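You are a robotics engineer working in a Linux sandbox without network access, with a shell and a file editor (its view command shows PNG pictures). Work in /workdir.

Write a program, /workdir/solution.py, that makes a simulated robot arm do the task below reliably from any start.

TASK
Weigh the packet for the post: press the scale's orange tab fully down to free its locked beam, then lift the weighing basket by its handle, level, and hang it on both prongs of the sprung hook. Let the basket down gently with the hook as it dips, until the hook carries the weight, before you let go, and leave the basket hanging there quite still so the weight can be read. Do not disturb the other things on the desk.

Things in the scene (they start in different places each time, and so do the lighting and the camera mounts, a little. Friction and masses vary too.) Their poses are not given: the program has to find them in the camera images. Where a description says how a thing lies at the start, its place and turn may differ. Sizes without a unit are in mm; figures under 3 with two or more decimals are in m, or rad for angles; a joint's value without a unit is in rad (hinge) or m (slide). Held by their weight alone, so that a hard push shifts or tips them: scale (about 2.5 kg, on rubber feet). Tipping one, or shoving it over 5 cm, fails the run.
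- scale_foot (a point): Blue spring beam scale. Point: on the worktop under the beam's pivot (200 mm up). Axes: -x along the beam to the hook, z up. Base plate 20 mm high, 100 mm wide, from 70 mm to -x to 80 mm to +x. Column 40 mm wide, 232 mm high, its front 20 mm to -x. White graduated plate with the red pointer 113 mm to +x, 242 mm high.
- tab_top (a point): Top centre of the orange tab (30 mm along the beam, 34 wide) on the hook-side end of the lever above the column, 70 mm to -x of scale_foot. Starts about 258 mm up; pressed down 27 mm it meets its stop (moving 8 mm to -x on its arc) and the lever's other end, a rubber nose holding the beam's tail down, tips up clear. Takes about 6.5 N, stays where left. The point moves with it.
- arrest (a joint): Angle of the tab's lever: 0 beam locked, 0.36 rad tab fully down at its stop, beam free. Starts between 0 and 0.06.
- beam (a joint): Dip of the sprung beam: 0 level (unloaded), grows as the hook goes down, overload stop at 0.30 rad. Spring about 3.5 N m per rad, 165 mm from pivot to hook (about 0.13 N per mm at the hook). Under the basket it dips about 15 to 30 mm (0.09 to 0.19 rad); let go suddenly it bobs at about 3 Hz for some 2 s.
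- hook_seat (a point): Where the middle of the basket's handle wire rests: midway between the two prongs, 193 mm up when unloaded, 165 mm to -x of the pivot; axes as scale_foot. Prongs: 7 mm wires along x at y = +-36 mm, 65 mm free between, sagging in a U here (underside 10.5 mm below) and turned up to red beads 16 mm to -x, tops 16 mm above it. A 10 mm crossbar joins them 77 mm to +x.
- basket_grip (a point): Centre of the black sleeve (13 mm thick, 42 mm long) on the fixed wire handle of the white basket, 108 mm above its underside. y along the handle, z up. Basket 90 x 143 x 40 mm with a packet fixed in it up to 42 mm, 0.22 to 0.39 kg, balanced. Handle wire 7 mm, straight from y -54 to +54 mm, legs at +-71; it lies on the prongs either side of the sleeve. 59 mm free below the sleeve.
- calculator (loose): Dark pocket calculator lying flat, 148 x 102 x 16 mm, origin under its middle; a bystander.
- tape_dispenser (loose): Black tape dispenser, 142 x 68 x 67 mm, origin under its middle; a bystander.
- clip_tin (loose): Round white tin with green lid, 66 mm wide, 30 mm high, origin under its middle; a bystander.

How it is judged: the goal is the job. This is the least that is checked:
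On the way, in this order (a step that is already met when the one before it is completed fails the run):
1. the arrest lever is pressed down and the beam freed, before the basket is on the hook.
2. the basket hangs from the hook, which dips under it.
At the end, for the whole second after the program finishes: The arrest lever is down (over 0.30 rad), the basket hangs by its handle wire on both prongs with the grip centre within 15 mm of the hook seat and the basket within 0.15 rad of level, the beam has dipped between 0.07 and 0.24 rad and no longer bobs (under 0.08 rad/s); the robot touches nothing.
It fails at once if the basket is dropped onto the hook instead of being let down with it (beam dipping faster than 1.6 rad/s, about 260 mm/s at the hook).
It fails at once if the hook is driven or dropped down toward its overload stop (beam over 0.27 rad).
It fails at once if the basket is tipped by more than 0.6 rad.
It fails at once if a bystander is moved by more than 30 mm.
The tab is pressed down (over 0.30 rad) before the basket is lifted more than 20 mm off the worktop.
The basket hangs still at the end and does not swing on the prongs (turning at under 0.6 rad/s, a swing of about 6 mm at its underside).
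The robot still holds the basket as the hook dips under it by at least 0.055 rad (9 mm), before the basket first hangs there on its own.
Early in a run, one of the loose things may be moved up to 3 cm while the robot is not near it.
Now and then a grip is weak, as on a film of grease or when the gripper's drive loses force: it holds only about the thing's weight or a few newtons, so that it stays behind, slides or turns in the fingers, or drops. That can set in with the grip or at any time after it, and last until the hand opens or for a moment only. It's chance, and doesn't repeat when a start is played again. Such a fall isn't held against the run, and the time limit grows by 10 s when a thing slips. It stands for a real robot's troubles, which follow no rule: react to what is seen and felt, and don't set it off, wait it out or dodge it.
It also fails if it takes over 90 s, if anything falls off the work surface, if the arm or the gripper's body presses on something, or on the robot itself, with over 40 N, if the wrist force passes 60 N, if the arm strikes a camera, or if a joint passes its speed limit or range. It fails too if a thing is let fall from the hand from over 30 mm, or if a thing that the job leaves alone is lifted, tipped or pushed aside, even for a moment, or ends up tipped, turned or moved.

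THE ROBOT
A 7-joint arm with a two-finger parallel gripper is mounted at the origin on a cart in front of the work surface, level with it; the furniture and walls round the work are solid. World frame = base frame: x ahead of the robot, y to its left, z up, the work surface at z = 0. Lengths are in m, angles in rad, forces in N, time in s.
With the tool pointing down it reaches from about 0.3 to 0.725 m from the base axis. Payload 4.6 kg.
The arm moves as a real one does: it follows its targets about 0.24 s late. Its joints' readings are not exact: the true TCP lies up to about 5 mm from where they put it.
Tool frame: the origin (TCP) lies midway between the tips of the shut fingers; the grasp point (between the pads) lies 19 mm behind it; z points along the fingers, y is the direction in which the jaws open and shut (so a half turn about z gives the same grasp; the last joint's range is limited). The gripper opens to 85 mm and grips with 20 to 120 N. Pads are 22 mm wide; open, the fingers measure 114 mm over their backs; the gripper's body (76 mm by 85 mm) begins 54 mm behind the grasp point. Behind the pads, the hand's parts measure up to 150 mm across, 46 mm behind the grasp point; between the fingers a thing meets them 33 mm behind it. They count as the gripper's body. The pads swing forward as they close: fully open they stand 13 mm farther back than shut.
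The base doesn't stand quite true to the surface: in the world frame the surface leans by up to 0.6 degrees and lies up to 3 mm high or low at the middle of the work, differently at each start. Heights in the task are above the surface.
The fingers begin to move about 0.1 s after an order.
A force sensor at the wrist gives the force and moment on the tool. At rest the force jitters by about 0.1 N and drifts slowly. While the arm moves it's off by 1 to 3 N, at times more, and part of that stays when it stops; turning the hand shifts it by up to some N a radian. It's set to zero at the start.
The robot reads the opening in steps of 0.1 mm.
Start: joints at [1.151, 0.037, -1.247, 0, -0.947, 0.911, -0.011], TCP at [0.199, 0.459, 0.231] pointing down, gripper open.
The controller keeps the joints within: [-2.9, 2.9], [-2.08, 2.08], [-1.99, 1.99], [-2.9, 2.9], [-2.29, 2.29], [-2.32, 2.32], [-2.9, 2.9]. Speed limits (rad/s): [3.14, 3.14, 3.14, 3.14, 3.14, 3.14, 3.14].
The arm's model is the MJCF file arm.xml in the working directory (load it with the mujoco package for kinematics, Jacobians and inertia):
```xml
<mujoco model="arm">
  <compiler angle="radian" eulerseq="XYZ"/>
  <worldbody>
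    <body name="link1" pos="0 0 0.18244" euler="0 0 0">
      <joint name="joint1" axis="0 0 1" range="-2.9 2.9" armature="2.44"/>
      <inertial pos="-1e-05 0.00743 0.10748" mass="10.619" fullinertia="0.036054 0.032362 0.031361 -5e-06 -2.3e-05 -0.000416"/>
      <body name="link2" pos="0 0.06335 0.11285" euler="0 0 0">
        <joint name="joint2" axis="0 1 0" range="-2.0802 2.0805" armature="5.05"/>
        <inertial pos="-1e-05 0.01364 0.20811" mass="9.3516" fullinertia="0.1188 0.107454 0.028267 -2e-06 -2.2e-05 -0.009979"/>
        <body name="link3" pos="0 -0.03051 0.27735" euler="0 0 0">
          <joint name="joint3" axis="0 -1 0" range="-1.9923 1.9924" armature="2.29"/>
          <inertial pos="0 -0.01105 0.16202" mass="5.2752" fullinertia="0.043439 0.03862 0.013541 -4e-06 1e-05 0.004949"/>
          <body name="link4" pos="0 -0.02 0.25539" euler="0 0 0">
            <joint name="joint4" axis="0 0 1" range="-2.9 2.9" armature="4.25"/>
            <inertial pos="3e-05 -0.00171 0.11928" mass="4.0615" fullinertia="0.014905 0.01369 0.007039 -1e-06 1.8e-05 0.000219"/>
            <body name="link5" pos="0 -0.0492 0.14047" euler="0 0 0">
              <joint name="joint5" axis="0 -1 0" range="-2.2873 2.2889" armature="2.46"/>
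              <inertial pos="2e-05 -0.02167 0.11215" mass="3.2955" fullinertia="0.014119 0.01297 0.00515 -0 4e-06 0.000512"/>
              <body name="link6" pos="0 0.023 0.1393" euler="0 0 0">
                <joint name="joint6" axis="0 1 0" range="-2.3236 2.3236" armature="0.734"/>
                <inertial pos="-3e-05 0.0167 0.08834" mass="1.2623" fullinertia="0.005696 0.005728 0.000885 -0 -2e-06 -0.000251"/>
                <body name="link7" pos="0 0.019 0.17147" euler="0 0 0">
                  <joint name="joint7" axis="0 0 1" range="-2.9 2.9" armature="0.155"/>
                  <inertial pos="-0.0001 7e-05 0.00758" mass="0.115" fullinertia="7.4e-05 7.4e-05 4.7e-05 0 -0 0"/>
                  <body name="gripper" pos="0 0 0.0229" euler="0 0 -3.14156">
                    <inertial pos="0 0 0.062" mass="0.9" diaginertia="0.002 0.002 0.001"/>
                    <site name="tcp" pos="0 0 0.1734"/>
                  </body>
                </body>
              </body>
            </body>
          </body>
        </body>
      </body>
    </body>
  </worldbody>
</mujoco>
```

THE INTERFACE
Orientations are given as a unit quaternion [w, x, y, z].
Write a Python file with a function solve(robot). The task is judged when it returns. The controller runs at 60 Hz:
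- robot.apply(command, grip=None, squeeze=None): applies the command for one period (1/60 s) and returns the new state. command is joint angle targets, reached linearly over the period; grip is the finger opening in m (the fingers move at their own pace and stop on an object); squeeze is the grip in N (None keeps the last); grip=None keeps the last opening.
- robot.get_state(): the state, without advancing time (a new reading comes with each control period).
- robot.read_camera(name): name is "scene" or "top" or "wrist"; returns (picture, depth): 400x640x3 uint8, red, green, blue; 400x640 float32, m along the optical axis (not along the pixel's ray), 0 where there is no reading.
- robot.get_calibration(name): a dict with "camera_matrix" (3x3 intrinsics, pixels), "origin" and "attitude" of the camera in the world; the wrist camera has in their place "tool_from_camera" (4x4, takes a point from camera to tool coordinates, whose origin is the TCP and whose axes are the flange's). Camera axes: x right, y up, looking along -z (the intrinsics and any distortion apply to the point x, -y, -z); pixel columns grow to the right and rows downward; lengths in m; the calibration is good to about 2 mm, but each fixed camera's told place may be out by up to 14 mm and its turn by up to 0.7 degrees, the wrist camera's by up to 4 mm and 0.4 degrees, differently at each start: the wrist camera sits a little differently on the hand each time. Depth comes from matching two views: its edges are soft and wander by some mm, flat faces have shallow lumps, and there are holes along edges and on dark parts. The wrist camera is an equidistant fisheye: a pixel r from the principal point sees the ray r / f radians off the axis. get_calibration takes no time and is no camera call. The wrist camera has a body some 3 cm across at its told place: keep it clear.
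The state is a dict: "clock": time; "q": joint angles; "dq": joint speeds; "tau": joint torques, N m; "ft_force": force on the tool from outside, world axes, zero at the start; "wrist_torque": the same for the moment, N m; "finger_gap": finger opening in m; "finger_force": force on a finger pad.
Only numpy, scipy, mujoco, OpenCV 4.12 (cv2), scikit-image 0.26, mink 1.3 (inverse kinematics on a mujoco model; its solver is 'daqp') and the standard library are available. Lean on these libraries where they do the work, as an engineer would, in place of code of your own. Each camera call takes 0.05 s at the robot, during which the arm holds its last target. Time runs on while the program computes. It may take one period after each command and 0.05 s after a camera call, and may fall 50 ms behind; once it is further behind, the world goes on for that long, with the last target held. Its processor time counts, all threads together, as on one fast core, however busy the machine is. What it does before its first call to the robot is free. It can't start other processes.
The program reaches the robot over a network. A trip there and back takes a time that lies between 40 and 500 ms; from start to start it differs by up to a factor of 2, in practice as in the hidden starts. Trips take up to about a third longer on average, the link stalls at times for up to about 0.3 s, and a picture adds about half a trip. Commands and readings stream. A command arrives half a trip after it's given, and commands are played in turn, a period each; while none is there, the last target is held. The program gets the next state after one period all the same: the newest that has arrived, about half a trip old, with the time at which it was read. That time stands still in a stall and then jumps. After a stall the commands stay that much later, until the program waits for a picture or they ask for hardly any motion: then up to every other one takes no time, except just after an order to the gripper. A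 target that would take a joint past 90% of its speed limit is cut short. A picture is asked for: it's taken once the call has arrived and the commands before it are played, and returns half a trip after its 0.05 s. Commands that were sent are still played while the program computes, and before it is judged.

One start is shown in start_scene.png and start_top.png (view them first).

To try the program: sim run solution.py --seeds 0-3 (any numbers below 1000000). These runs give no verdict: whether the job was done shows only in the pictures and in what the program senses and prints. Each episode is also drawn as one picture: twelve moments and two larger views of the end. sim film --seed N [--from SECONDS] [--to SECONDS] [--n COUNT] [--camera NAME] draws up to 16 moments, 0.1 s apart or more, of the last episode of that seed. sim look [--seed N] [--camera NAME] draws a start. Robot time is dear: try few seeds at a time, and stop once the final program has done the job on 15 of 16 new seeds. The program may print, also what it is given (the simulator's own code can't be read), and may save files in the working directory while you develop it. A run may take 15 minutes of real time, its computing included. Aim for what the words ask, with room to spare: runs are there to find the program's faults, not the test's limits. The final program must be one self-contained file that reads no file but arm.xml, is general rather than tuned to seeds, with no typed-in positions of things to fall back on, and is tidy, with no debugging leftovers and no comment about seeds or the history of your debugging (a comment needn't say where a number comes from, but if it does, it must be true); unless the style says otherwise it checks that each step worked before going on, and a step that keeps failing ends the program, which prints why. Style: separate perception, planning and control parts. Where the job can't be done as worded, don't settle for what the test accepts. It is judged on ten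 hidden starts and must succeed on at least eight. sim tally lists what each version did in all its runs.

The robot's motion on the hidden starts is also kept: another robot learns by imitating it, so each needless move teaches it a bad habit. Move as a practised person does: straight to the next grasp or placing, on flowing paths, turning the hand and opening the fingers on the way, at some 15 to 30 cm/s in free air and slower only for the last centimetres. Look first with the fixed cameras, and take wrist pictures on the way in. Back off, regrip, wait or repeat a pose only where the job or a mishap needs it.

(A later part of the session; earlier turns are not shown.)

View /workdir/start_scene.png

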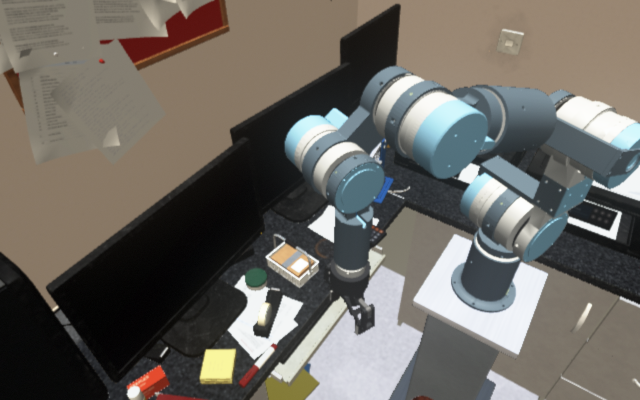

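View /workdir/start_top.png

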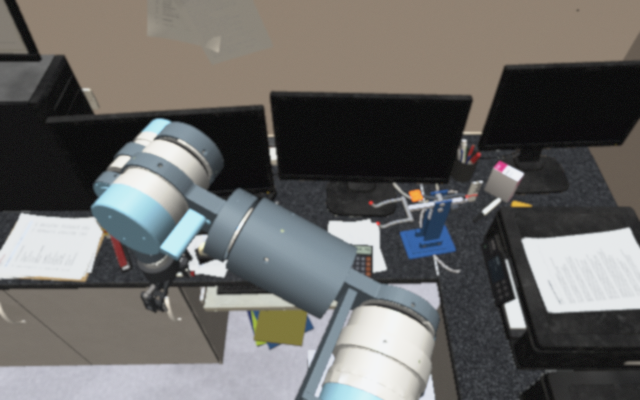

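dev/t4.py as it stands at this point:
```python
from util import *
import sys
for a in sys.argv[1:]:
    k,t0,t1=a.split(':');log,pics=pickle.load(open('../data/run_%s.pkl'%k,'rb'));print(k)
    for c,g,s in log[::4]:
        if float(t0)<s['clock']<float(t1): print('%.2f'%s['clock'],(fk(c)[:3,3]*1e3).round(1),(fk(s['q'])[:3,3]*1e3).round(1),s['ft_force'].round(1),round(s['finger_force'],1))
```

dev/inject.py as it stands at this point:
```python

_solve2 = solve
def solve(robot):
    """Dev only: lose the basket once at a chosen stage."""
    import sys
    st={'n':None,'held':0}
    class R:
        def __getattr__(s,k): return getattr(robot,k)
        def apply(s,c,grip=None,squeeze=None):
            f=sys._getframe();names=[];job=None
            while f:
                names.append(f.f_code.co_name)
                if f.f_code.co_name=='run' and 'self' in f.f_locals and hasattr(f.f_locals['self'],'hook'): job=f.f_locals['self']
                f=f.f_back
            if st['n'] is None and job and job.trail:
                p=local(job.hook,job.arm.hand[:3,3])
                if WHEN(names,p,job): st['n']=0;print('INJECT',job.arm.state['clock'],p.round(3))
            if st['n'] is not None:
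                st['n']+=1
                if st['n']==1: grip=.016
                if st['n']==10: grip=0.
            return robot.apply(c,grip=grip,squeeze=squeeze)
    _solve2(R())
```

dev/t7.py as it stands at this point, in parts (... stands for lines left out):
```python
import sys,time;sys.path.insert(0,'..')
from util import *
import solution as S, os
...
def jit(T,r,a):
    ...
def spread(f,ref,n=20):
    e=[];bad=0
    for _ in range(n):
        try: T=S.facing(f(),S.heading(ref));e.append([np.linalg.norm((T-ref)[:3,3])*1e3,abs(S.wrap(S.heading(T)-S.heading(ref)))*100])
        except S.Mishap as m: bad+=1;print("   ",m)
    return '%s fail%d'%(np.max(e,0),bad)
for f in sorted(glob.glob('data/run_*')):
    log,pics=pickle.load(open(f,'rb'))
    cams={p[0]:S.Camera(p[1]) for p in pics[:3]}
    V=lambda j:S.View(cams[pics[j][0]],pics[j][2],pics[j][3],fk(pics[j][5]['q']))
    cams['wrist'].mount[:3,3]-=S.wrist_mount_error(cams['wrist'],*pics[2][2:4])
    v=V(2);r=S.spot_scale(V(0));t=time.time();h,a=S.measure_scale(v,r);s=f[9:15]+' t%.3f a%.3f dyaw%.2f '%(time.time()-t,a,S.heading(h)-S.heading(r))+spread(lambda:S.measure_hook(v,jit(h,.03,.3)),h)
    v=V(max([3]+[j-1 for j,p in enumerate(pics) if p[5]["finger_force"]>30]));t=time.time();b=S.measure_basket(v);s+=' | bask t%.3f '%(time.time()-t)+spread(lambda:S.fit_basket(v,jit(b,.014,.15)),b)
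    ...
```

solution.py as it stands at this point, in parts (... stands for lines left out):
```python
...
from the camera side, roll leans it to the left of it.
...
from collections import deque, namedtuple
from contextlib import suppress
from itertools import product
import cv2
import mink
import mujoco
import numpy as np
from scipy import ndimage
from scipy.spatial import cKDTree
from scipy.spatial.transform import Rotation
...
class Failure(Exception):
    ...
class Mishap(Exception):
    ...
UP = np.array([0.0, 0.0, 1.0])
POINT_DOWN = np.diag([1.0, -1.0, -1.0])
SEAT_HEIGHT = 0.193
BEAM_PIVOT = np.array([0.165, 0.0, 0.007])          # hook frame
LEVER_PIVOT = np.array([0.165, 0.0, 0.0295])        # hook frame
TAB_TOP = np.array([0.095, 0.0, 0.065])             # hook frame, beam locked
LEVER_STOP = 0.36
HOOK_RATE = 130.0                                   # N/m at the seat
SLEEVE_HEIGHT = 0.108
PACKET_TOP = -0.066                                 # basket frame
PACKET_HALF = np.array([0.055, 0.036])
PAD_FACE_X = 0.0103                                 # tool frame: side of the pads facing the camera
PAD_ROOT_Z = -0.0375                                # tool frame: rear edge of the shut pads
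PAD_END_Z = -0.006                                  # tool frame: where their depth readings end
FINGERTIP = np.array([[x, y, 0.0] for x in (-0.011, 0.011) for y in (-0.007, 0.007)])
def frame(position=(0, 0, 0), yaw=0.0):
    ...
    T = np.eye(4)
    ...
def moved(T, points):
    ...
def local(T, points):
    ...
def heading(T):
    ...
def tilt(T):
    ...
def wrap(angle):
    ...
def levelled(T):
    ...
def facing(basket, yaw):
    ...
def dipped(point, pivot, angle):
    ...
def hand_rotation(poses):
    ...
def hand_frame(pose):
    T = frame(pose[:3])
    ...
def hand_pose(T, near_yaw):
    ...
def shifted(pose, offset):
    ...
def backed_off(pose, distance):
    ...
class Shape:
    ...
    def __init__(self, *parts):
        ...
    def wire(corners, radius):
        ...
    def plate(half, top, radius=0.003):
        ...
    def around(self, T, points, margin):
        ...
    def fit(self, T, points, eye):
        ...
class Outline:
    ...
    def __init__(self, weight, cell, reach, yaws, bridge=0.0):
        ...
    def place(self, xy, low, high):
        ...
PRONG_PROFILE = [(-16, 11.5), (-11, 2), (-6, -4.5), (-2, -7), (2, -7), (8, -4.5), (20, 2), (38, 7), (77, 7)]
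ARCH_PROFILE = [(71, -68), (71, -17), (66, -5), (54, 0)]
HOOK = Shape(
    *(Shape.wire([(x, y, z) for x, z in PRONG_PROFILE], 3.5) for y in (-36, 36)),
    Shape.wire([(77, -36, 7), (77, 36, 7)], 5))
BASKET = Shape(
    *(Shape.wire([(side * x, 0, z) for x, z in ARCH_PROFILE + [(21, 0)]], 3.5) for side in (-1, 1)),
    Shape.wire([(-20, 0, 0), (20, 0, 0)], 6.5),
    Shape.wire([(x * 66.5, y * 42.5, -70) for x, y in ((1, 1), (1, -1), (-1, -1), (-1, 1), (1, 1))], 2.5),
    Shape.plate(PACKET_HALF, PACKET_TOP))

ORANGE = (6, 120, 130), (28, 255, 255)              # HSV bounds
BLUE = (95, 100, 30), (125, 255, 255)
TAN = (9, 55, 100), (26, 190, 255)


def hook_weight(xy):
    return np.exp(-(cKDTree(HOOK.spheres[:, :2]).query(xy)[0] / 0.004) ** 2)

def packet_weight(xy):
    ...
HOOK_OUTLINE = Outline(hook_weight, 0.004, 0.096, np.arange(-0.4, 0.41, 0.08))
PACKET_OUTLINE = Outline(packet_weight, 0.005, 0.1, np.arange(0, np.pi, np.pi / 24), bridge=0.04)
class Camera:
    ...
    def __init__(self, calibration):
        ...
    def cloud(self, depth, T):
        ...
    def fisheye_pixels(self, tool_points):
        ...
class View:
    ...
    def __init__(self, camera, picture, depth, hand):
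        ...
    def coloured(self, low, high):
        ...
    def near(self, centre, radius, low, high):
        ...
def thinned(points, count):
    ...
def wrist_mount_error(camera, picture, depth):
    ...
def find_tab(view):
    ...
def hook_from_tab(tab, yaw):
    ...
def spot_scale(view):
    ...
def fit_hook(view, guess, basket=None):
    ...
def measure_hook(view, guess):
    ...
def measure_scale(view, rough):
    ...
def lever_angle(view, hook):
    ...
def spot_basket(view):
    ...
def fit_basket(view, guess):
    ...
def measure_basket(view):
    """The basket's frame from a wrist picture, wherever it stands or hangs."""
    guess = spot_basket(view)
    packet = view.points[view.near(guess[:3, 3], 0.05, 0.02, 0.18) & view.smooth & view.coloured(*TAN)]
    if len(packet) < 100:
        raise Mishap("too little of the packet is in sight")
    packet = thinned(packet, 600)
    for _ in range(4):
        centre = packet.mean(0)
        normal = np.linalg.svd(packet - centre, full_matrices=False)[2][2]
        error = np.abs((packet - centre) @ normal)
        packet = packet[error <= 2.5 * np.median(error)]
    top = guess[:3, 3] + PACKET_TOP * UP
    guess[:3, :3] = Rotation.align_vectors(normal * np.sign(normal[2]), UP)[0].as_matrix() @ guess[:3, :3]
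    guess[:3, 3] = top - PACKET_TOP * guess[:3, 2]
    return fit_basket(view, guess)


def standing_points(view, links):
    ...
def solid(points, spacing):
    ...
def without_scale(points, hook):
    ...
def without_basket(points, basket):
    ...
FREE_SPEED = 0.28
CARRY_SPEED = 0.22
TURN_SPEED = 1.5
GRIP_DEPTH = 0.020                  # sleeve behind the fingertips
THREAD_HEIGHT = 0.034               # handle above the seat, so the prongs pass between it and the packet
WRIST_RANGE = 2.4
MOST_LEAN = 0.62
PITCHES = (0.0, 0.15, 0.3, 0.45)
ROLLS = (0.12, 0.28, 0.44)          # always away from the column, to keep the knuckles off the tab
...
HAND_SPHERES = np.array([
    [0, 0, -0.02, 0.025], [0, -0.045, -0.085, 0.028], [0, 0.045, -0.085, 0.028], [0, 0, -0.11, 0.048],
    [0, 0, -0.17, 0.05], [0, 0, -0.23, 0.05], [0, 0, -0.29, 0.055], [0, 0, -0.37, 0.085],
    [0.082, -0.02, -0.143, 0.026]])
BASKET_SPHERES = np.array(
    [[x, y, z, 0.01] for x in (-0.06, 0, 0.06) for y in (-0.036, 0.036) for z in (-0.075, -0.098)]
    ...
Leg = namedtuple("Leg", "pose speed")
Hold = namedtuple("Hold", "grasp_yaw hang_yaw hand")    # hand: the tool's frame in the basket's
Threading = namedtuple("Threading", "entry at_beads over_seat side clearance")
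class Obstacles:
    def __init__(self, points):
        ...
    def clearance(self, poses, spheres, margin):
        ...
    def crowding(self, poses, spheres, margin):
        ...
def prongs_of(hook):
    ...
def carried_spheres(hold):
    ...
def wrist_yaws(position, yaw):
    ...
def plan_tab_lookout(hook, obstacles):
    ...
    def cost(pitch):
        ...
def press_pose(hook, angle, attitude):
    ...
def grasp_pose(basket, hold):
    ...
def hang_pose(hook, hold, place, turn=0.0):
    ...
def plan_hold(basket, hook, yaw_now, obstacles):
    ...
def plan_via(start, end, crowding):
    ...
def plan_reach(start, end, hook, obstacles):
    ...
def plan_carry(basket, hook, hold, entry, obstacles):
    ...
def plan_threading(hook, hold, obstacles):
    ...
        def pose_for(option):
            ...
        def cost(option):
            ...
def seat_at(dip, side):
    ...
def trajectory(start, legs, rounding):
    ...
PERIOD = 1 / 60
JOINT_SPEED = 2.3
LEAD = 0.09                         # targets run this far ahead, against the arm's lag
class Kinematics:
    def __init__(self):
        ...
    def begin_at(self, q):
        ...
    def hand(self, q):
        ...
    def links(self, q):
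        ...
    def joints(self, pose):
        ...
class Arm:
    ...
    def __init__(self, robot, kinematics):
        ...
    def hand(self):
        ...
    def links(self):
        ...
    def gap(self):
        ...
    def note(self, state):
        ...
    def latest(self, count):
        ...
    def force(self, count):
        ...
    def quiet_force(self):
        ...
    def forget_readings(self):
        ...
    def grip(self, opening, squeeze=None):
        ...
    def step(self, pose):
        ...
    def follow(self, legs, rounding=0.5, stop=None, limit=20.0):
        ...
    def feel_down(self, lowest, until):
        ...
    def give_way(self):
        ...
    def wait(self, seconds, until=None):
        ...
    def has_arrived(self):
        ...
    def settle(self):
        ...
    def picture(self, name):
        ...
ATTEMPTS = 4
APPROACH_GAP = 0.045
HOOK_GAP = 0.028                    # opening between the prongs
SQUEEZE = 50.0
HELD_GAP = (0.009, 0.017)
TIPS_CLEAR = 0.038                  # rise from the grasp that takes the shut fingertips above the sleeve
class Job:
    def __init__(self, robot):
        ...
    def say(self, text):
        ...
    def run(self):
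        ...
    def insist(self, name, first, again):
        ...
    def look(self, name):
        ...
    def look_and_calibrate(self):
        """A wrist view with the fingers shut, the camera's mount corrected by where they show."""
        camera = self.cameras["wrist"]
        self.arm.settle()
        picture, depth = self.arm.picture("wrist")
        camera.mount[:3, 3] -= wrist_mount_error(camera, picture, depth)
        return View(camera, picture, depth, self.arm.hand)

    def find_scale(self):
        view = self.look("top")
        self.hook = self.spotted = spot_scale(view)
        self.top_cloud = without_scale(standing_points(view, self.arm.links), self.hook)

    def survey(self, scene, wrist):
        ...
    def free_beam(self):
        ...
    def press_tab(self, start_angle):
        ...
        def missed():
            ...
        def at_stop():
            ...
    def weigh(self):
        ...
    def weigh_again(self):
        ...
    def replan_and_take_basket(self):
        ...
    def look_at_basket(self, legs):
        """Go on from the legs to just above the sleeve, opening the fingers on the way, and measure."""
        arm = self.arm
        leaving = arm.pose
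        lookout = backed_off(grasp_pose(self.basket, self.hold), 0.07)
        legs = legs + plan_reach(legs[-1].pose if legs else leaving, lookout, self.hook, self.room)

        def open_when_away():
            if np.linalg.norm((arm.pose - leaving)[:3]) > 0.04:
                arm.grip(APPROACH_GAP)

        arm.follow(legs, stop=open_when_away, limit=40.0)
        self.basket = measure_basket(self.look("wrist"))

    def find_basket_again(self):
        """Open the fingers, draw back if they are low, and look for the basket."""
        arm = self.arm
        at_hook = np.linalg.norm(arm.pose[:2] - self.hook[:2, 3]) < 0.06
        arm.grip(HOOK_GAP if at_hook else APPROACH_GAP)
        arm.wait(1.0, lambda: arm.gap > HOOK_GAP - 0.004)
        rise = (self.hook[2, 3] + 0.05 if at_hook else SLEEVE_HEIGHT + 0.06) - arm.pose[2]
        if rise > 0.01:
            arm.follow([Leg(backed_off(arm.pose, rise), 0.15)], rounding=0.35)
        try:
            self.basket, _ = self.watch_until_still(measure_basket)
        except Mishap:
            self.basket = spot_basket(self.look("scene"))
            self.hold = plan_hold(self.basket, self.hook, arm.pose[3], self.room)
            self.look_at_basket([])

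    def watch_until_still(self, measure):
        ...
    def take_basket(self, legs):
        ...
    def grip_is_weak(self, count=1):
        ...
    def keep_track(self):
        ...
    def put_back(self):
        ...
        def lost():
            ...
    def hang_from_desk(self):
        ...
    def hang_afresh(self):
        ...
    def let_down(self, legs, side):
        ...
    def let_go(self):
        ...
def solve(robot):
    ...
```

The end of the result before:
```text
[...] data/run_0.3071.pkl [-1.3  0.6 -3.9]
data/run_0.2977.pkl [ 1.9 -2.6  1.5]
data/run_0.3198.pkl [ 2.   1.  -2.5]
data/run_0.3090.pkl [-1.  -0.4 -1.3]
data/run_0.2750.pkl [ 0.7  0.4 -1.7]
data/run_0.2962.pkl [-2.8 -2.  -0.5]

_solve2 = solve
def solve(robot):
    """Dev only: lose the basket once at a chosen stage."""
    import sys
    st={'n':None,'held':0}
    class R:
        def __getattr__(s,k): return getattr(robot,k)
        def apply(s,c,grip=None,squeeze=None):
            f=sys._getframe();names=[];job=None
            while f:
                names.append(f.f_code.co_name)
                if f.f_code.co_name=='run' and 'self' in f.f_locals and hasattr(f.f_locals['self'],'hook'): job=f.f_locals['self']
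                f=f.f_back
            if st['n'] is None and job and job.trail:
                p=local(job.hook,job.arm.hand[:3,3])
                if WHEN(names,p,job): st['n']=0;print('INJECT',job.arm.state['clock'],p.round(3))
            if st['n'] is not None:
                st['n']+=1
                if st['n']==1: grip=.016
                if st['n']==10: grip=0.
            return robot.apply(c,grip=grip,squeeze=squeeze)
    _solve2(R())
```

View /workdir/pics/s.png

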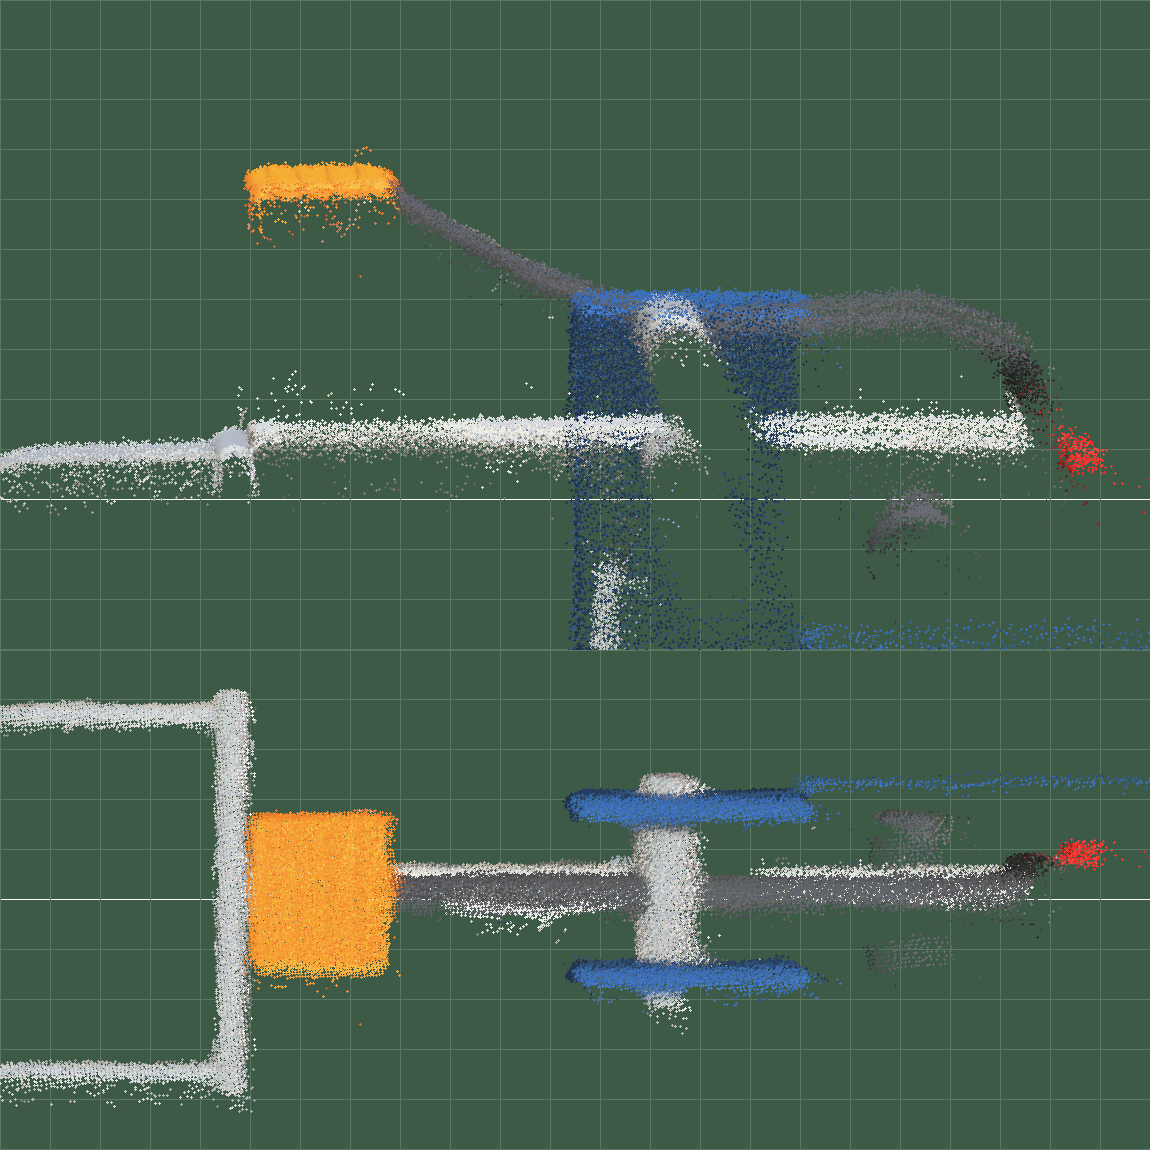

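```bash
cd /workdir && python - <<'E'
s=open('dev/inject.py').read()
s=s.replace("""                if st['n']==1: grip=.016
                if st['n']==10: grip=0.
""","""                if MODE=='stay':
                    if st['n']==1: grip=.016
                    if st['n']==50 and job.trail: grip=0.
                if MODE=='weak' and st['n']==1: grip,squeeze=0.,20.
""")
open('dev/inject2.py','w').write(s)
E
cat > dev/inj2.sh <<'E'
cd /workdir; (cat solution.py dev/tail.py dev/inject2.py; echo "WHEN=lambda names,p,job: $2"; echo "MODE='$3'") > dev/injected.py; sim run dev/injected.py --seeds $1
E
bash dev/inj2.sh 2000 "'hang_from_desk' in names and len(job.trail)>1" stay; bash dev/inj2.sh 9 "'hang_from_desk' in names and len(job.trail)>60" weak
```

```text
seed 2000: ran (22.65 s, 1.69 s of it while the program computed)
  peaks (forces smoothed over 0.04 s; joint_speed as a share of its limit): {'wrist_N': 16.73, 'joint_speed': 0.4}
  printed:
      3.7 s  hook at [ 0.536 -0.059  0.193], turned -1.65, lever at -0.03 rad
      5.0 s  freeing the beam: the tab or its stop was not felt where it was seen
      6.3 s  hook at [ 0.556 -0.034  0.193], turned -1.65, lever at 0.04 rad
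      8.8 s  tab at its stop after 23 mm (23 expected)
     11.3 s  basket at [0.511 0.203 0.106], hand turned and leaning [1.53 0.44 0.12]
    INJECT 12.9583 [-0.241 -0.062 -0.105]
     13.4 s  hanging the basket: the grip has gone weak
     16.9 s  hanging the basket: the basket's handle could not be made out
     19.0 s  hanging the basket: the basket's handle could not be made out
     21.1 s  hanging the basket: the basket's handle could not be made out
     21.1 s  stopped: hanging the basket failed 4 times
    log 0.3090
seed 2000 drawn, picture: /workdir/pics/film_48_2000.png
1 run
seed 9: ran (19.36 s, 0.53 s of it while the program computed)
  peaks (forces smoothed over 0.04 s; joint_speed as a share of its limit): {'wrist_N': 20.5, 'joint_speed': 0.48}
  printed:
      3.5 s  hook at [ 0.471 -0.047  0.191], turned -1.36, lever at -0.01 rad
      6.2 s  tab at its stop after 26 mm (25 expected)
      8.8 s  basket at [0.455 0.275 0.104], hand turned and leaning [-0.88  0.15  0.13]
    INJECT 11.4 [-0.309  0.05  -0.043]
     13.1 s  before the hook, the basket is 1.1 mm and 0.00 rad off its place in the hand
     16.0 s  the hook carries the basket, 16.3 mm down
     17.9 s  the basket hangs still, 2.1 mm off the seat and 0.003 rad off level, 17.8 mm down with the beam at 0.12 rad
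    log 0.3007
seed 9 drawn, picture: /workdir/pics/film_49_9.png
1 run
```

```bash
cd /workdir/dev && cat > t15.py <<'E'
exec(open('t7.py').read().split("for f in")[0])
log,pics=pickle.load(open('data/run_0.3090.pkl','rb'))
np.set_printoptions(precision=3)
for i,p in enumerate(pics): print(i,p[0],p[5]['clock'],S.hand_pose(fk(p[5]['q']),0),p[5]['finger_gap'])
w=[p for p in pics if p[0]=='wrist']
save('s',np.vstack([np.hstack([w[2][2],w[3][2]]),np.hstack([w[4][2],w[-1][2]])]))
E
python t15.py; python t4.py 0.3090:12.8:15.5 | awk 'NR%2==0' | head -50;  python t4.py 0.3007:11.2:12.6 | awk 'NR%4==0'
```

View /workdir/pics/s.png

```text
0 top 0.2417 [ 0.199  0.459  0.231  1.162 -0.    -0.   ] 0.08536
1 scene 3.4667 [ 0.519 -0.13   0.315  0.003  0.299  0.   ] 0.0
2 wrist 3.6667 [ 0.519 -0.131  0.315  0.001  0.3    0.   ] 0.0
3 scene 6.0833 [ 0.512 -0.137  0.314 -0.079  0.299 -0.   ] 0.0
4 wrist 6.2667 [ 0.512 -0.137  0.315 -0.08   0.299 -0.   ] 0.0
5 wrist 11.325 [0.503 0.18  0.15  1.517 0.45  0.12 ] 0.04499
6 wrist 15.5583 [0.509 0.193 0.163 1.532 0.446 0.119] 0.04499
7 scene 15.925 [0.509 0.193 0.164 1.532 0.446 0.119] 0.04499
8 wrist 16.8917 [0.511 0.184 0.156 1.57  0.45  0.12 ] 0.04499
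9 wrist 17.7833 [0.509 0.179 0.166 1.571 0.45  0.12 ] 0.04499
10 scene 18.0917 [0.509 0.179 0.167 1.571 0.45  0.12 ] 0.04499
11 wrist 19.0167 [0.512 0.181 0.156 1.571 0.45  0.12 ] 0.04499
12 wrist 19.9083 [0.51  0.175 0.166 1.571 0.45  0.12 ] 0.04499
13 scene 20.15 [0.51  0.175 0.167 1.571 0.45  0.12 ] 0.04499
14 wrist 21.125 [0.51  0.186 0.156 1.571 0.45  0.12 ] 0.04499
12.85 [514.  211.1  88.2] [514.  210.9  88.3] [ 0.8  0.  -0.1] 0.0
12.98 [514.  211.1  88.2] [514.  210.9  88.3] [ 0.4 -0.8  0.7] 49.1
13.12 [514.  211.1  90.4] [514.1 211.   88.3] [ 0.6 -1.4  0.8] 49.1
13.25 [514.  211.1 101.2] [514.  211.   88.2] [ 0.5 -0.2 -0.1] 0.0
13.39 [514.  211.1 120.6] [513.9 211.1  88.3] [ 0.7 -0.4 -0.3] 0.0
13.53 [514.  211.1 126. ] [513.8 211.5  94.3] [ 0.7 -0.2 -0.2] 0.0
13.65 [514.  211.1 126. ] [513.9 212.  106.1] [-0.7  1.2 -0.6] 0.2
13.80 [514.  211.1 126. ] [514.6 211.8 119.8] [0.9 0.6 0.1] 0.0
13.93 [514.  211.1 126. ] [514.2 211.4 123.7] [ 0.7 -0.  -0. ] 0.0
14.05 [514.  211.1 126. ] [514.  211.3 125.1] [ 0.6 -0.1  0. ] 0.0
14.19 [514.  211.1 126. ] [514.  211.2 125.6] [0.7 0.5 0.2] 0.0
14.31 [514.  211.1 126. ] [514.  211.2 125.8] [0.7 0.1 0.1] 0.0
14.46 [514.  211.1 126. ] [514.  211.1 125.9] [0.7 0.3 0.1] 0.0
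14.56 [512.8 207.  134.7] [514.  211.1 125.9] [0.6 0.3 0.2] 0.0
14.56 [509.9 196.9 155.8] [514.  211.1 125.9] [0.6 0.3 0.2] 0.0
14.87 [508.3 191.6 166.9] [513.8 210.5 127.4] [ 0.6  0.3 -0. ] 0.0
14.99 [508.7 193.  163.9] [513.1 208.9 130.6] [ 1.   0.5 -1.1] 0.0
15.12 [508.8 193.2 163.6] [511.5 202.6 143.5] [0.8 0.3 0.3] 0.0
15.26 [508.8 193.2 163.6] [510.3 195.8 157.3] [0.8 0.2 1.3] 0.0
15.40 [508.8 193.2 163.6] [509.3 193.5 162.2] [ 0.4 -0.1 -0. ] 0.0
11.33 [455.5 227.3 168.4] [455.7 269.4 139.9] [-1.3 -0.2 -2.8] 48.6
11.61 [456.  168.1 179. ] [456.7 236.2 165.5] [-2.6 -1.9 -2.5] 48.7
11.87 [456.4 110.5 190.5] [457.3 182.  177.9] [-1.5 -0.9 -0.4] 48.6
12.12 [456.8  54.3 201.8] [458.1 127.  188.9] [-1.3  1.3 -4.7] 48.6
12.41 [457.   32.7 206.1] [457.7  73.2 199.5] [-1.4  0.2 -2.7] 48.6
```

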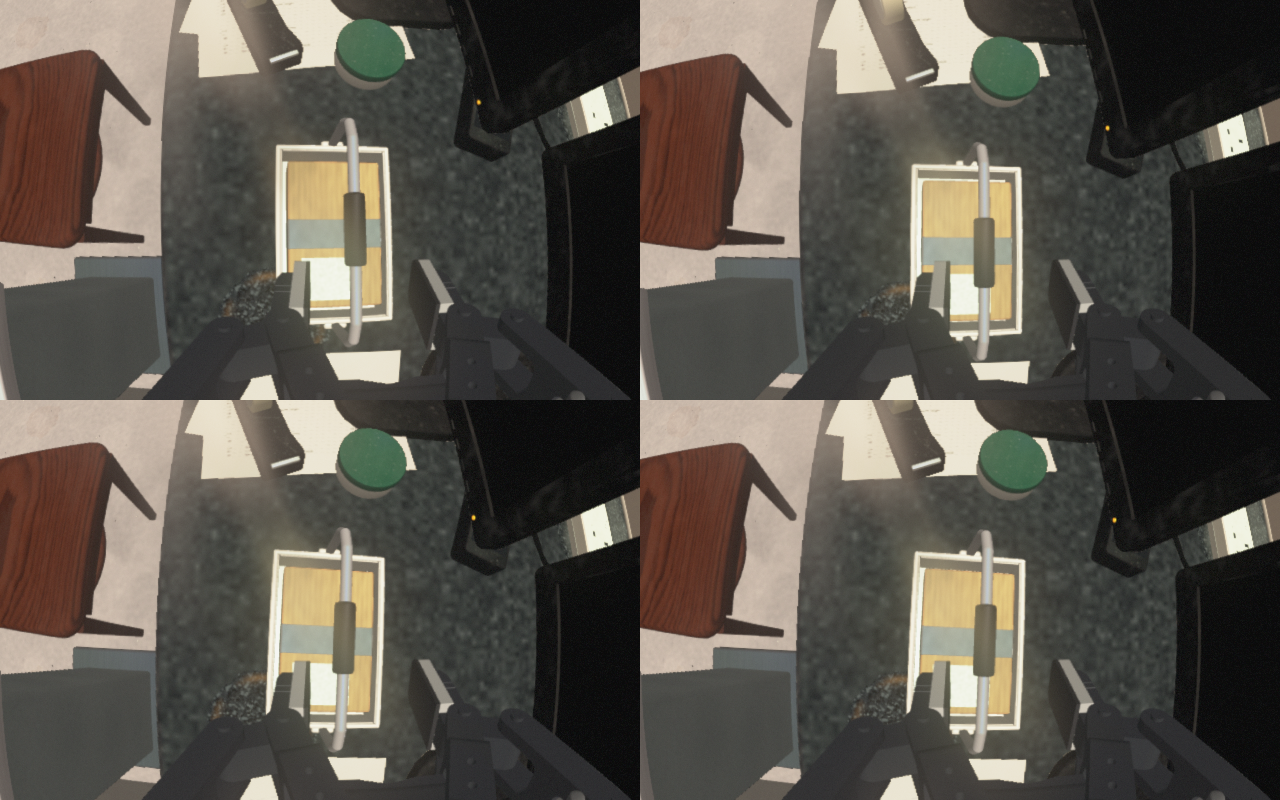

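```bash
cd /workdir/dev && cp ../data/run_0.3090.pkl ../data/run_0.3090b.pkl; cat > t16.py <<'E'
exec(open('t7.py').read().split("for f in")[0])
log,pics=pickle.load(open('data/run_0.3090.pkl','rb'))
np.set_printoptions(precision=3)
cams={p[0]:S.Camera(p[1]) for p in pics[:3]}
V=lambda j:S.View(cams[pics[j][0]],pics[j][2],pics[j][3],fk(pics[j][5]['q']))
e=S.wrist_mount_error(cams['wrist'],*pics[2][2:4]);cams['wrist'].mount[:3,3]-=e
T=[]
for j in (5,6,8,14):
    v=V(j);g=S.spot_basket(v);print(j,g[:3,3],S.heading(g))
    try: b=S.measure_basket(v);print('  ',b[:3,3],S.heading(b))
    except S.Mishap as m: print('  ',m)
    m=v.coloured(*S.TAN)&v.near((0,0),.75,.015,.18)
    im=pics[j][2].copy();im[m]=(255,0,255);T.append(np.vstack([im[100:,160:480],cv2.applyColorMap(v.hsv[100:,160:480,1],cv2.COLORMAP_JET)[...,::-1],cv2.applyColorMap(v.hsv[100:,160:480,0]*5,cv2.COLORMAP_JET)[...,::-1]]))
    print(np.percentile(v.hsv[m],[5,25,50,75,95],axis=0).T, np.percentile(v.points[m][:,2],[5,25,50,75,95]))
save('s',np.hstack(T))
E
python t16.py
```

View /workdir/pics/s.png

```text
5 [0.511 0.2   0.106] 1.5707963267948966
   [0.512 0.203 0.106] 1.5317813750870666
[[ 18.  20.  20.  21.  23.]
 [ 58. 102. 106. 109. 112.]
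 [111. 200. 214. 218. 225.]] [0.03  0.039 0.04  0.04  0.11 ]
6 [0.512 0.203 0.106] 1.5707963267948966
   the basket's handle could not be made out
[[ 18.  20.  21.  21.  22.]
 [ 57.  94.  99. 106. 110.]
 [118. 204. 216. 220. 225.]] [0.03  0.039 0.04  0.041 0.111]
8 [0.514 0.203 0.106] 1.5707963267948966
   the basket's handle could not be made out
[[ 18.  20.  21.  21.  23.]
 [ 57.  96. 102. 107. 111.]
 [111. 200. 216. 220. 225.]] [0.031 0.039 0.04  0.041 0.112]
14 [0.512 0.205 0.105] 1.5707963267948966
   the basket's handle could not be made out
[[ 18.  20.  21.  21.  23.]
 [ 58.  97. 102. 107. 111.]
 [110. 202. 216. 220. 225.]] [0.031 0.039 0.04  0.041 0.112]
```

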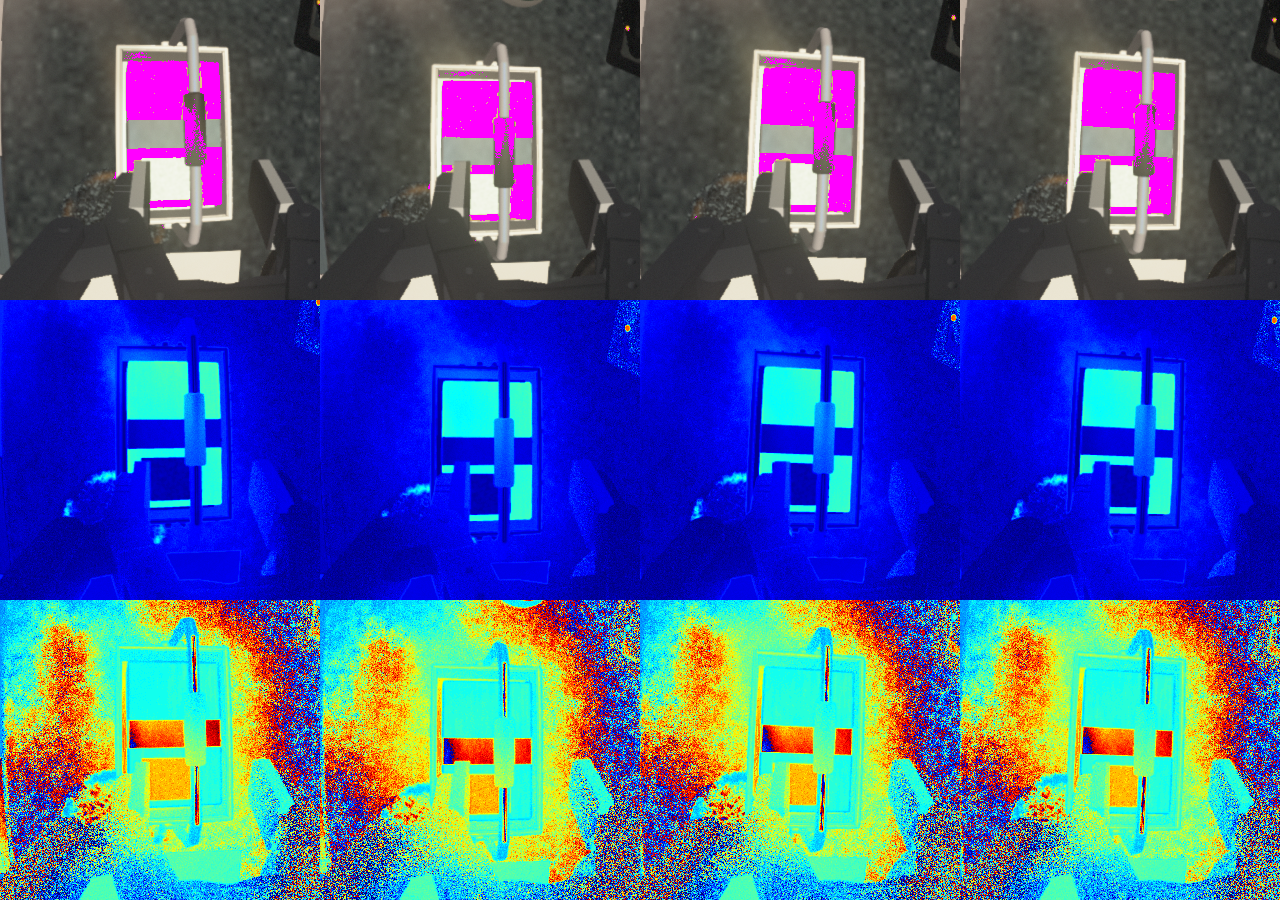

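```bash
cd /workdir && python - <<'E'
s=open('solution.py').read()
def rep(a,b,n=1):
    global s
    assert s.count(a)==n,a
    s=s.replace(a,b)
rep('''    packet = view.points[view.near(guess[:3, 3], 0.05, 0.02, 0.18) & view.smooth & view.coloured(*TAN)]
''','''    top = guess[:3, 3] + PACKET_TOP * UP
    packet = view.points[view.near(top, 0.05, top[2] - 0.02, top[2] + 0.02) & view.smooth & view.coloured(*TAN)]
''')
rep('''        packet = packet[error <= 2.5 * np.median(error)]
    top = guess[:3, 3] + PACKET_TOP * UP
''','''        packet = packet[error <= 2.5 * np.median(error)]
''')
rep('''    def find_scale(self):''','''    def locate_basket(self, view):
        """The basket's frame by its colour or, failing that, by its shape where it was last seen."""
        try:
            return measure_basket(view)
        except Mishap:
            return fit_basket(view, self.basket)

    def find_scale(self):''')
rep('self.basket = measure_basket(self.look("wrist"))','self.basket = self.locate_basket(self.look("wrist"))')
rep('self.watch_until_still(measure_basket)','self.watch_until_still(self.locate_basket)')
open('solution.py','w').write(s)
E
cd dev; rm ../data/run_0.3090b.pkl; python t16.py | grep -v '^\[\|^ \['; cat > t17.py <<'E'
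exec(open('t7.py').read().split("for f in")[0])
def glare(im,k):
    if k==0: return im
    f=im.astype(np.float32)/255; f=f**2.2
    b=cv2.GaussianBlur(f,(0,0),30)
    if k==1: f=f*.8+b*.35
    if k==2: f=f*.9+np.array([.12,.08,.06])
    if k==3: f=f*np.array([.8,.95,1.25])*.6
    if k==4: f=f*np.array([1.2,1,.75])*1.4
    return (np.clip(f,0,1)**(1/2.2)*255).astype(np.uint8)
for f in sorted(glob.glob('data/run_*'),key=os.path.getmtime):
    log,pics=pickle.load(open(f,'rb'))
    jb=[j for j,p in enumerate(pics) if p[0]=='wrist' and p[5]['finger_gap']>.04][0]
    out=[];ref=None
    for k in range(5):
        cams={p[0]:S.Camera(p[1]) for p in pics[:3]}
        V=lambda j:S.View(cams[pics[j][0]],glare(pics[j][2],k),pics[j][3],fk(pics[j][5]['q']))
        r=[]
        def tr(fn):
            try: return fn()
            except S.Mishap as m: return None
        cams['wrist'].mount[:3,3]-=S.wrist_mount_error(cams['wrist'],glare(pics[2][2],k),pics[2][3])
        a=tr(lambda:S.spot_scale(V(0)))
        h=tr(lambda:S.measure_scale(V(2),a if a is not None else ref[0])[0])
        b0=tr(lambda:S.spot_basket(V(1)));b=tr(lambda:S.measure_basket(V(jb)))
        r=[a,h,b0,b]
        if k==0: ref=r;continue
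        out.append(' '.join('  X' if x is None else '%3.0f'%(np.linalg.norm((x-y)[:3,3])*1e3+50*abs(np.sin(S.heading(x)-S.heading(y)))) for x,y in zip(r,ref)))
    sat=[np.median(v.hsv[v.coloured(*S.TAN)&v.near(ref[3][:3,3],.04,.03,.06)],0) for v in [S.View(cams[pics[j][0]],pics[j][2],pics[j][3],fk(pics[j][5]['q'])) for j in (1,jb)]]
    print(f[9:15],' | '.join(out),*sat)
E
python t17.py
```

```text
5 [0.511 0.2   0.106] 1.5707963267948966
   [0.511 0.202 0.106] 1.5331650423213627
6 [0.512 0.203 0.106] 1.5707963267948966
   [0.513 0.202 0.106] 1.5308318707170459
8 [0.514 0.203 0.106] 1.5707963267948966
   [0.513 0.202 0.106] 1.5334289136072912
14 [0.512 0.205 0.105] 1.5707963267948966
   [0.513 0.203 0.106] 1.52970651248938
0.2800   0   0   1   0 |   X   0   3   X |   0   0   4   0 |   0   0   X   X [ 17. 117. 242.] [ 17. 119. 234.]
0.2803   0   0   6   0 |   X   0   X   X |   0   0   2   0 |   0   0   X   0 [ 19. 121. 240.] [ 18. 122. 220.]
0.2993   X   0   1   0 |   X   0  11   X |   1   0   0   0 |   0   0   X   0 [ 18. 126. 231.] [ 18. 118. 203.]
0.3107   0   0   1   1 |   X   0   X   X |   1   0   5   0 |   0   0 766   0 [ 19. 100. 234.] [ 18. 100. 214.]
0.2950   0   0  12   0 |   X   0   X   X |   0   0   4   0 |   0   0 265   0 [ 16. 123. 225.] [ 16. 121. 214.]
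0.2797   6   0   1   0 |   X   0   3   0 |  13   0   6   0 |   4   0   X   0 [ 16. 108. 196.] [ 16.  98. 183.]
0.2973   0   0   7   0 |   X   0   7   X |   0   0   5   0 |   0   0   X   0 [ 18. 111. 206.] [ 18. 111. 187.]
0.3065   0   0   8   0 |   X   0 289   X |   1   0   2   0 |   0   0   X   X [ 18. 121. 208.] [ 17. 109. 194.]
0.2867   X   0   4   0 |   X   0   X   0 |   2   0   4   0 |   X   0 249   0 [ 19. 113. 239.] [ 17. 112. 226.]
Traceback (most recent call last):
  File "/workdir/dev/t17.py", line 29, in <module>
    sat=[np.median(v.hsv[v.coloured(*S.TAN)&v.near(ref[3][:3,3],.04,.03,.06)],0) for v in [S.View(cams[pics[j][0]],pics[j][2],pics[j][3],fk(pics[j][5]['q'])) for j in (1,jb)]]
                                                   ~~~~~~^^^^^^
TypeError: 'NoneType' object is not subscriptable
```

```bash
cd /workdir/dev && ls looks | head -5; ls looks | wc -l; cat > t18.py <<'E'
exec(open('t7.py').read().split("for f in")[0])
for f in sorted(glob.glob('data/run_*'),key=os.path.getmtime):
    log,pics=pickle.load(open(f,'rb'))
    cams={p[0]:S.Camera(p[1]) for p in pics[:3]}
    V=lambda j:S.View(cams[pics[j][0]],pics[j][2],pics[j][3],fk(pics[j][5]['q']))
    cams['wrist'].mount[:3,3]-=S.wrist_mount_error(cams['wrist'],*pics[2][2:4])
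    o=[]
    for j in (0,2):
        v=V(j);t=np.median(S.find_tab(v),0);o.append(np.median(v.hsv[v.near(t,.008,t[2]-.01,t[2]+.01)],0))
    v=V(0);t=np.median(S.find_tab(v),0);m=v.near(t,.19,t[2]-.085,t[2]+.01)&v.coloured((95,40,30),(125,255,255));m2=m&v.coloured(*S.BLUE);o.append((m.sum(),m2.sum(),np.median(v.hsv[m],0)))
    r=''
    for j,p in enumerate(pics):
        if p[0]=='wrist' and p[5]['finger_gap']>.04:
            try: S.measure_basket(V(j));r+='.'
            except S.Mishap as m: r+='X(%d %s)'%(j,m)
    print(f[9:15],*o,r)
E
python t18.py
```

```text
pics
s100.png
s101.png
s102.png
s103.png
102
0.2800 [ 15. 182. 247.] [ 16. 200. 247.] (np.int64(254), np.int64(151), array([108. , 117. , 105.5])) .
0.2803 [ 15. 184. 246.] [ 15. 190. 245.] (np.int64(234), np.int64(151), array([107. , 119.5,  97. ])) .
0.2993 [ 16. 182. 246.] [ 16. 204. 245.] (np.int64(256), np.int64(154), array([108. , 114. ,  90.5])) .
0.3107 [ 17. 183. 243.] [ 21. 184. 243.] (np.int64(315), np.int64(210), array([109., 132.,  86.])) .
0.2950 [ 15. 181. 247.] [ 17. 191. 247.] (np.int64(307), np.int64(186), array([109., 120., 101.])) ...
0.2797 [ 15. 186. 243.] [ 20. 175. 244.] (np.int64(362), np.int64(253), array([107. , 136. ,  91.5])) ........
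0.2973 [ 19. 179. 244.] [ 22. 186. 244.] (np.int64(307), np.int64(180), array([109., 115.,  98.])) .
0.3065 [ 16. 184. 244.] [ 20. 190. 243.] (np.int64(264), np.int64(172), array([107. , 123.5,  78. ])) .
0.2867 [ 15. 175. 246.] [ 16. 192. 246.] (np.int64(288), np.int64(18), array([111.,  90., 117.])) .
0.2837 [ 19. 179. 242.] [ 23. 179. 244.] (np.int64(209), np.int64(89), array([108.,  86., 102.])) X(3 the basket's handle could not be made out)..
0.3071 [ 14. 187. 245.] [ 14. 201. 244.] (np.int64(203), np.int64(104), array([108., 100., 108.])) ...
0.2977 [ 21. 173. 242.] [ 24. 184. 244.] (np.int64(277), np.int64(141), array([109., 102.,  92.])) .
0.3198 [ 16. 181. 247.] [ 20. 176. 247.] (np.int64(264), np.int64(153), array([109. , 114.5,  91. ])) ..
0.2750 [ 16. 182. 243.] [ 19. 199. 244.] (np.int64(365), np.int64(246), array([109., 126.,  89.])) .
0.2962 [ 15. 174. 241.] [ 16. 204. 244.] (np.int64(264), np.int64(127), array([109. ,  98.5,  98. ])) .
0.3090 [ 15. 183. 247.] [ 17. 179. 245.] (np.int64(316), np.int64(202), array([108., 127.,  87.])) .......
0.3007 [ 18.  174.5 243. ] [ 19. 179. 243.] (np.int64(303), np.int64(179), array([109., 113.,  95.])) .
```

```bash
cd /workdir/dev && cat > t19.py <<'E'
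exec(open('t7.py').read().split("for f in")[0])
np.set_printoptions(precision=3)
log,pics=pickle.load(open('data/run_0.2837.pkl','rb'))
cams={p[0]:S.Camera(p[1]) for p in pics[:3]}
V=lambda j:S.View(cams[pics[j][0]],pics[j][2],pics[j][3],fk(pics[j][5]['q']))
cams['wrist'].mount[:3,3]-=S.wrist_mount_error(cams['wrist'],*pics[2][2:4])
for j in (1,2,3,4,5):
    v=V(j);print(j,pics[j][5]['clock'],S.hand_pose(v.hand,0))
    try:
        g=S.spot_basket(v);print('  spot',g[:3,3],S.heading(g))
        b=S.measure_basket(v);print('  ',b[:3,3],S.heading(b),S.tilt(b))
    except S.Mishap as m: print('  ',m)
T=[]
for j in (3,4):
    v=V(j);m=v.coloured(*S.TAN)&v.near((0,0),.75,.015,.18);im=pics[j][2].copy();im[m]=(255,0,255);T.append(np.vstack([pics[j][2],im]))
save('s',np.hstack(T))
for f in sorted(glob.glob('data/run_*'),key=os.path.getmtime):
    log,pics=pickle.load(open(f,'rb'));v=S.View(S.Camera(pics[0][1]),pics[0][2],pics[0][3],np.eye(4));o=[]
    for sat in (100,80,65,50):
        S.BLUE=(95,sat,30),(125,255,255);o.append(S.heading(S.spot_scale(v)))
    print(np.array(o))
E
python t19.py
```

View /workdir/pics/s.png

```text
1 3.7 [ 0.47  -0.189  0.318  0.582 -0.    -0.   ]
  spot [0.471 0.189 0.093] 1.9634954084936205
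   the basket's handle could not be made out
2 3.9417 [ 0.471 -0.19   0.318  0.582 -0.    -0.   ]
  spot [0.468 0.166 0.105] 1.5707963267948966
   the basket's handle could not be made out
3 8.1083 [ 0.479 -0.19   0.237  0.581  0.003  0.004]
  spot [0.463 0.182 0.105] 2.22529479629277
   the basket's handle could not be made out
4 8.4 [ 0.479 -0.19   0.237  0.581  0.003  0.004]
  spot [0.461 0.2   0.093] 1.9634954084936205
   the basket's handle could not be made out
5 10.9583 [0.436 0.213 0.143 1.177 0.    0.12 ]
  spot [0.478 0.194 0.103] 2.0943951023931953
   [0.481 0.19  0.103] 2.044861151715283 0.00757105953786522
[-1.323 -1.323 -1.323 -1.323]
[-1.64 -1.64 -1.64 -1.64]
[-1.412 -1.412 -1.412 -1.412]
[-1.724 -1.724 -1.724 -1.724]
[-1.557 -1.557 -1.557 -1.557]
[-2.058 -2.058 -2.058 -2.058]
[-1.298 -1.298 -1.298 -1.298]
[-1.828 -1.828 -1.828 -1.828]
[-1.629 -1.629 -1.629 -1.629]
[-0.989 -0.989 -0.989 -0.989]
[-0.989 -0.989 -0.989 -0.989]
[-1.119 -1.119 -1.119 -1.119]
[-1.27 -1.27 -1.27 -1.27]
[-1.938 -1.938 -1.938 -1.938]
[-1.148 -1.148 -1.148 -1.148]
[-1.571 -1.571 -1.571 -1.571]
[-1.284 -1.284 -1.284 -1.284]
```

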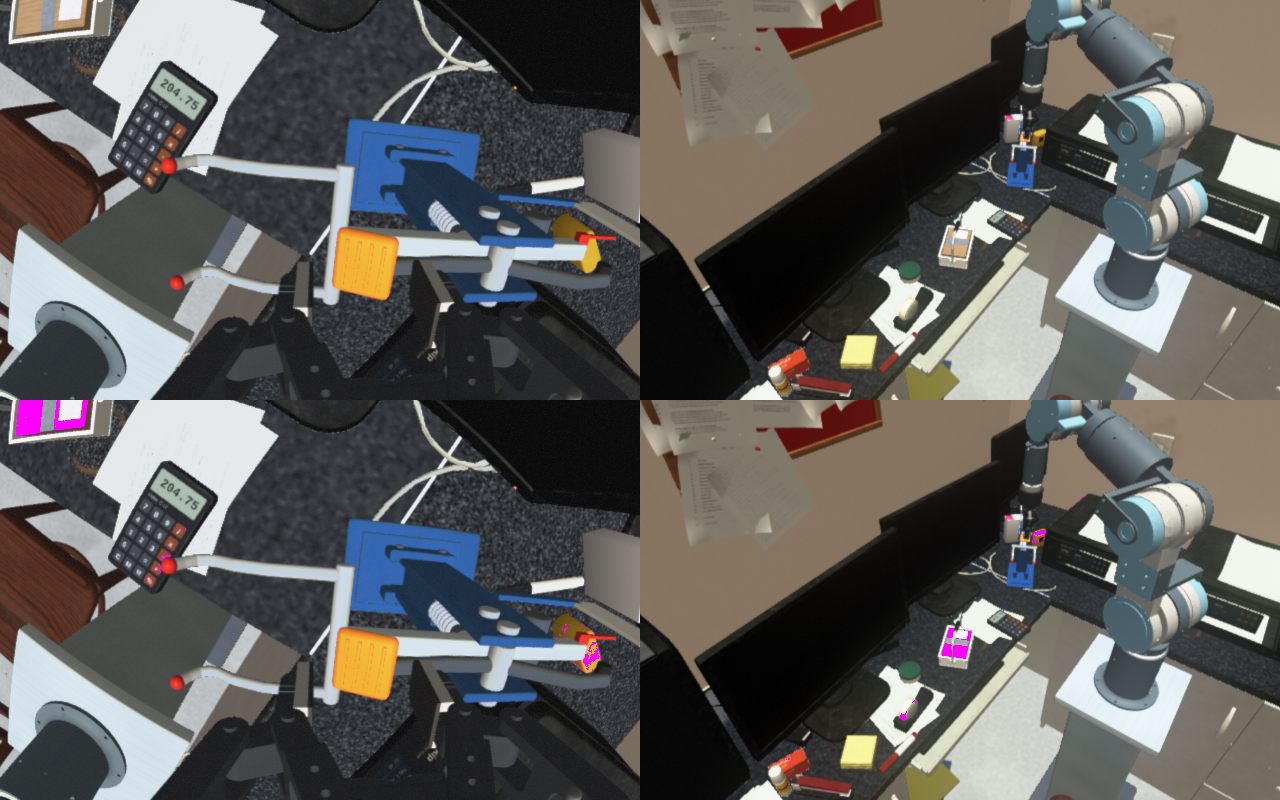

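```bash
cd /workdir && sed -i 's/^BLUE = (95, 100, 30)/BLUE = (95, 70, 30)/' solution.py && python - <<'E'
s=open('dev/inject2.py').read()
s=s.replace("""                if MODE=='weak' and st['n']==1: grip,squeeze=0.,20.
""","""                if MODE=='weak':
                    if grip is not None and grip>.02: st['done']=1
                    r=dict(robot.apply(c,grip=grip,squeeze=squeeze))
                    if 'done' not in st: r['finger_force']=5.
                    return r
""")
open('dev/inject2.py','w').write(s)
E
bash dev/inj2.sh 2000 "'hang_from_desk' in names and len(job.trail)>1" stay; bash dev/inj2.sh 10 "'hang_from_desk' in names and len(job.trail)>60" weak
```

```text
seed 2000: ran (31.34 s, 1.15 s of it while the program computed)
  peaks (forces smoothed over 0.04 s; joint_speed as a share of its limit): {'wrist_N': 16.74, 'joint_speed': 0.65}
  printed:
      3.7 s  hook at [ 0.537 -0.058  0.193], turned -1.65, lever at -0.04 rad
      5.1 s  freeing the beam: the tab or its stop was not felt where it was seen
      6.4 s  hook at [ 0.555 -0.034  0.193], turned -1.65, lever at 0.03 rad
      8.8 s  tab at its stop after 23 mm (23 expected)
     11.3 s  basket at [0.512 0.203 0.106], hand turned and leaning [1.53 0.44 0.12]
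    INJECT 12.9083 [-0.24  -0.061 -0.105]
     13.4 s  hanging the basket: the grip has gone weak
     15.8 s  basket at [0.513 0.202 0.106], hand turned and leaning [1.53 0.44 0.12]
     17.8 s  hanging the basket: the grip has gone weak
     19.8 s  basket at [0.517 0.201 0.106], hand turned and leaning [1.53 0.44 0.12]
     23.9 s  before the hook, the basket is 0.9 mm and 0.00 rad off its place in the hand
     27.8 s  the hook carries the basket, 26.4 mm down
     29.9 s  the basket hangs still, 1.3 mm off the seat and 0.015 rad off level, 25.7 mm down with the beam at 0.17 rad
    log 0.3090
seed 2000 drawn, picture: /workdir/pics/film_50_2000.png
1 run
seed 10: ran (32.62 s, 0.7 s of it while the program computed)
  peaks (forces smoothed over 0.04 s; joint_speed as a share of its limit): {'wrist_N': 16.09, 'joint_speed': 0.36}
  printed:
      3.8 s  hook at [ 0.519 -0.047  0.191], turned -1.77, lever at 0.04 rad
      7.2 s  tab at its stop after 23 mm (22 expected)
      9.6 s  basket at [0.496 0.169 0.106], hand turned and leaning [0.67 0.29 0.11]
    INJECT 12.1 [-0.204 -0.056 -0.041]
     12.3 s  hanging the basket: the grip has gone weak
     21.8 s  basket at [0.497 0.17  0.106], hand turned and leaning [0.67 0.29 0.11]
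     25.6 s  before the hook, the basket is 1.1 mm and 0.00 rad off its place in the hand
     29.0 s  the hook carries the basket, 16.8 mm down
     31.2 s  the basket hangs still, 1.7 mm off the seat and 0.012 rad off level, 20.9 mm down with the beam at 0.13 rad
    log 0.2879
seed 10 drawn, picture: /workdir/pics/film_51_10.png
1 run
```

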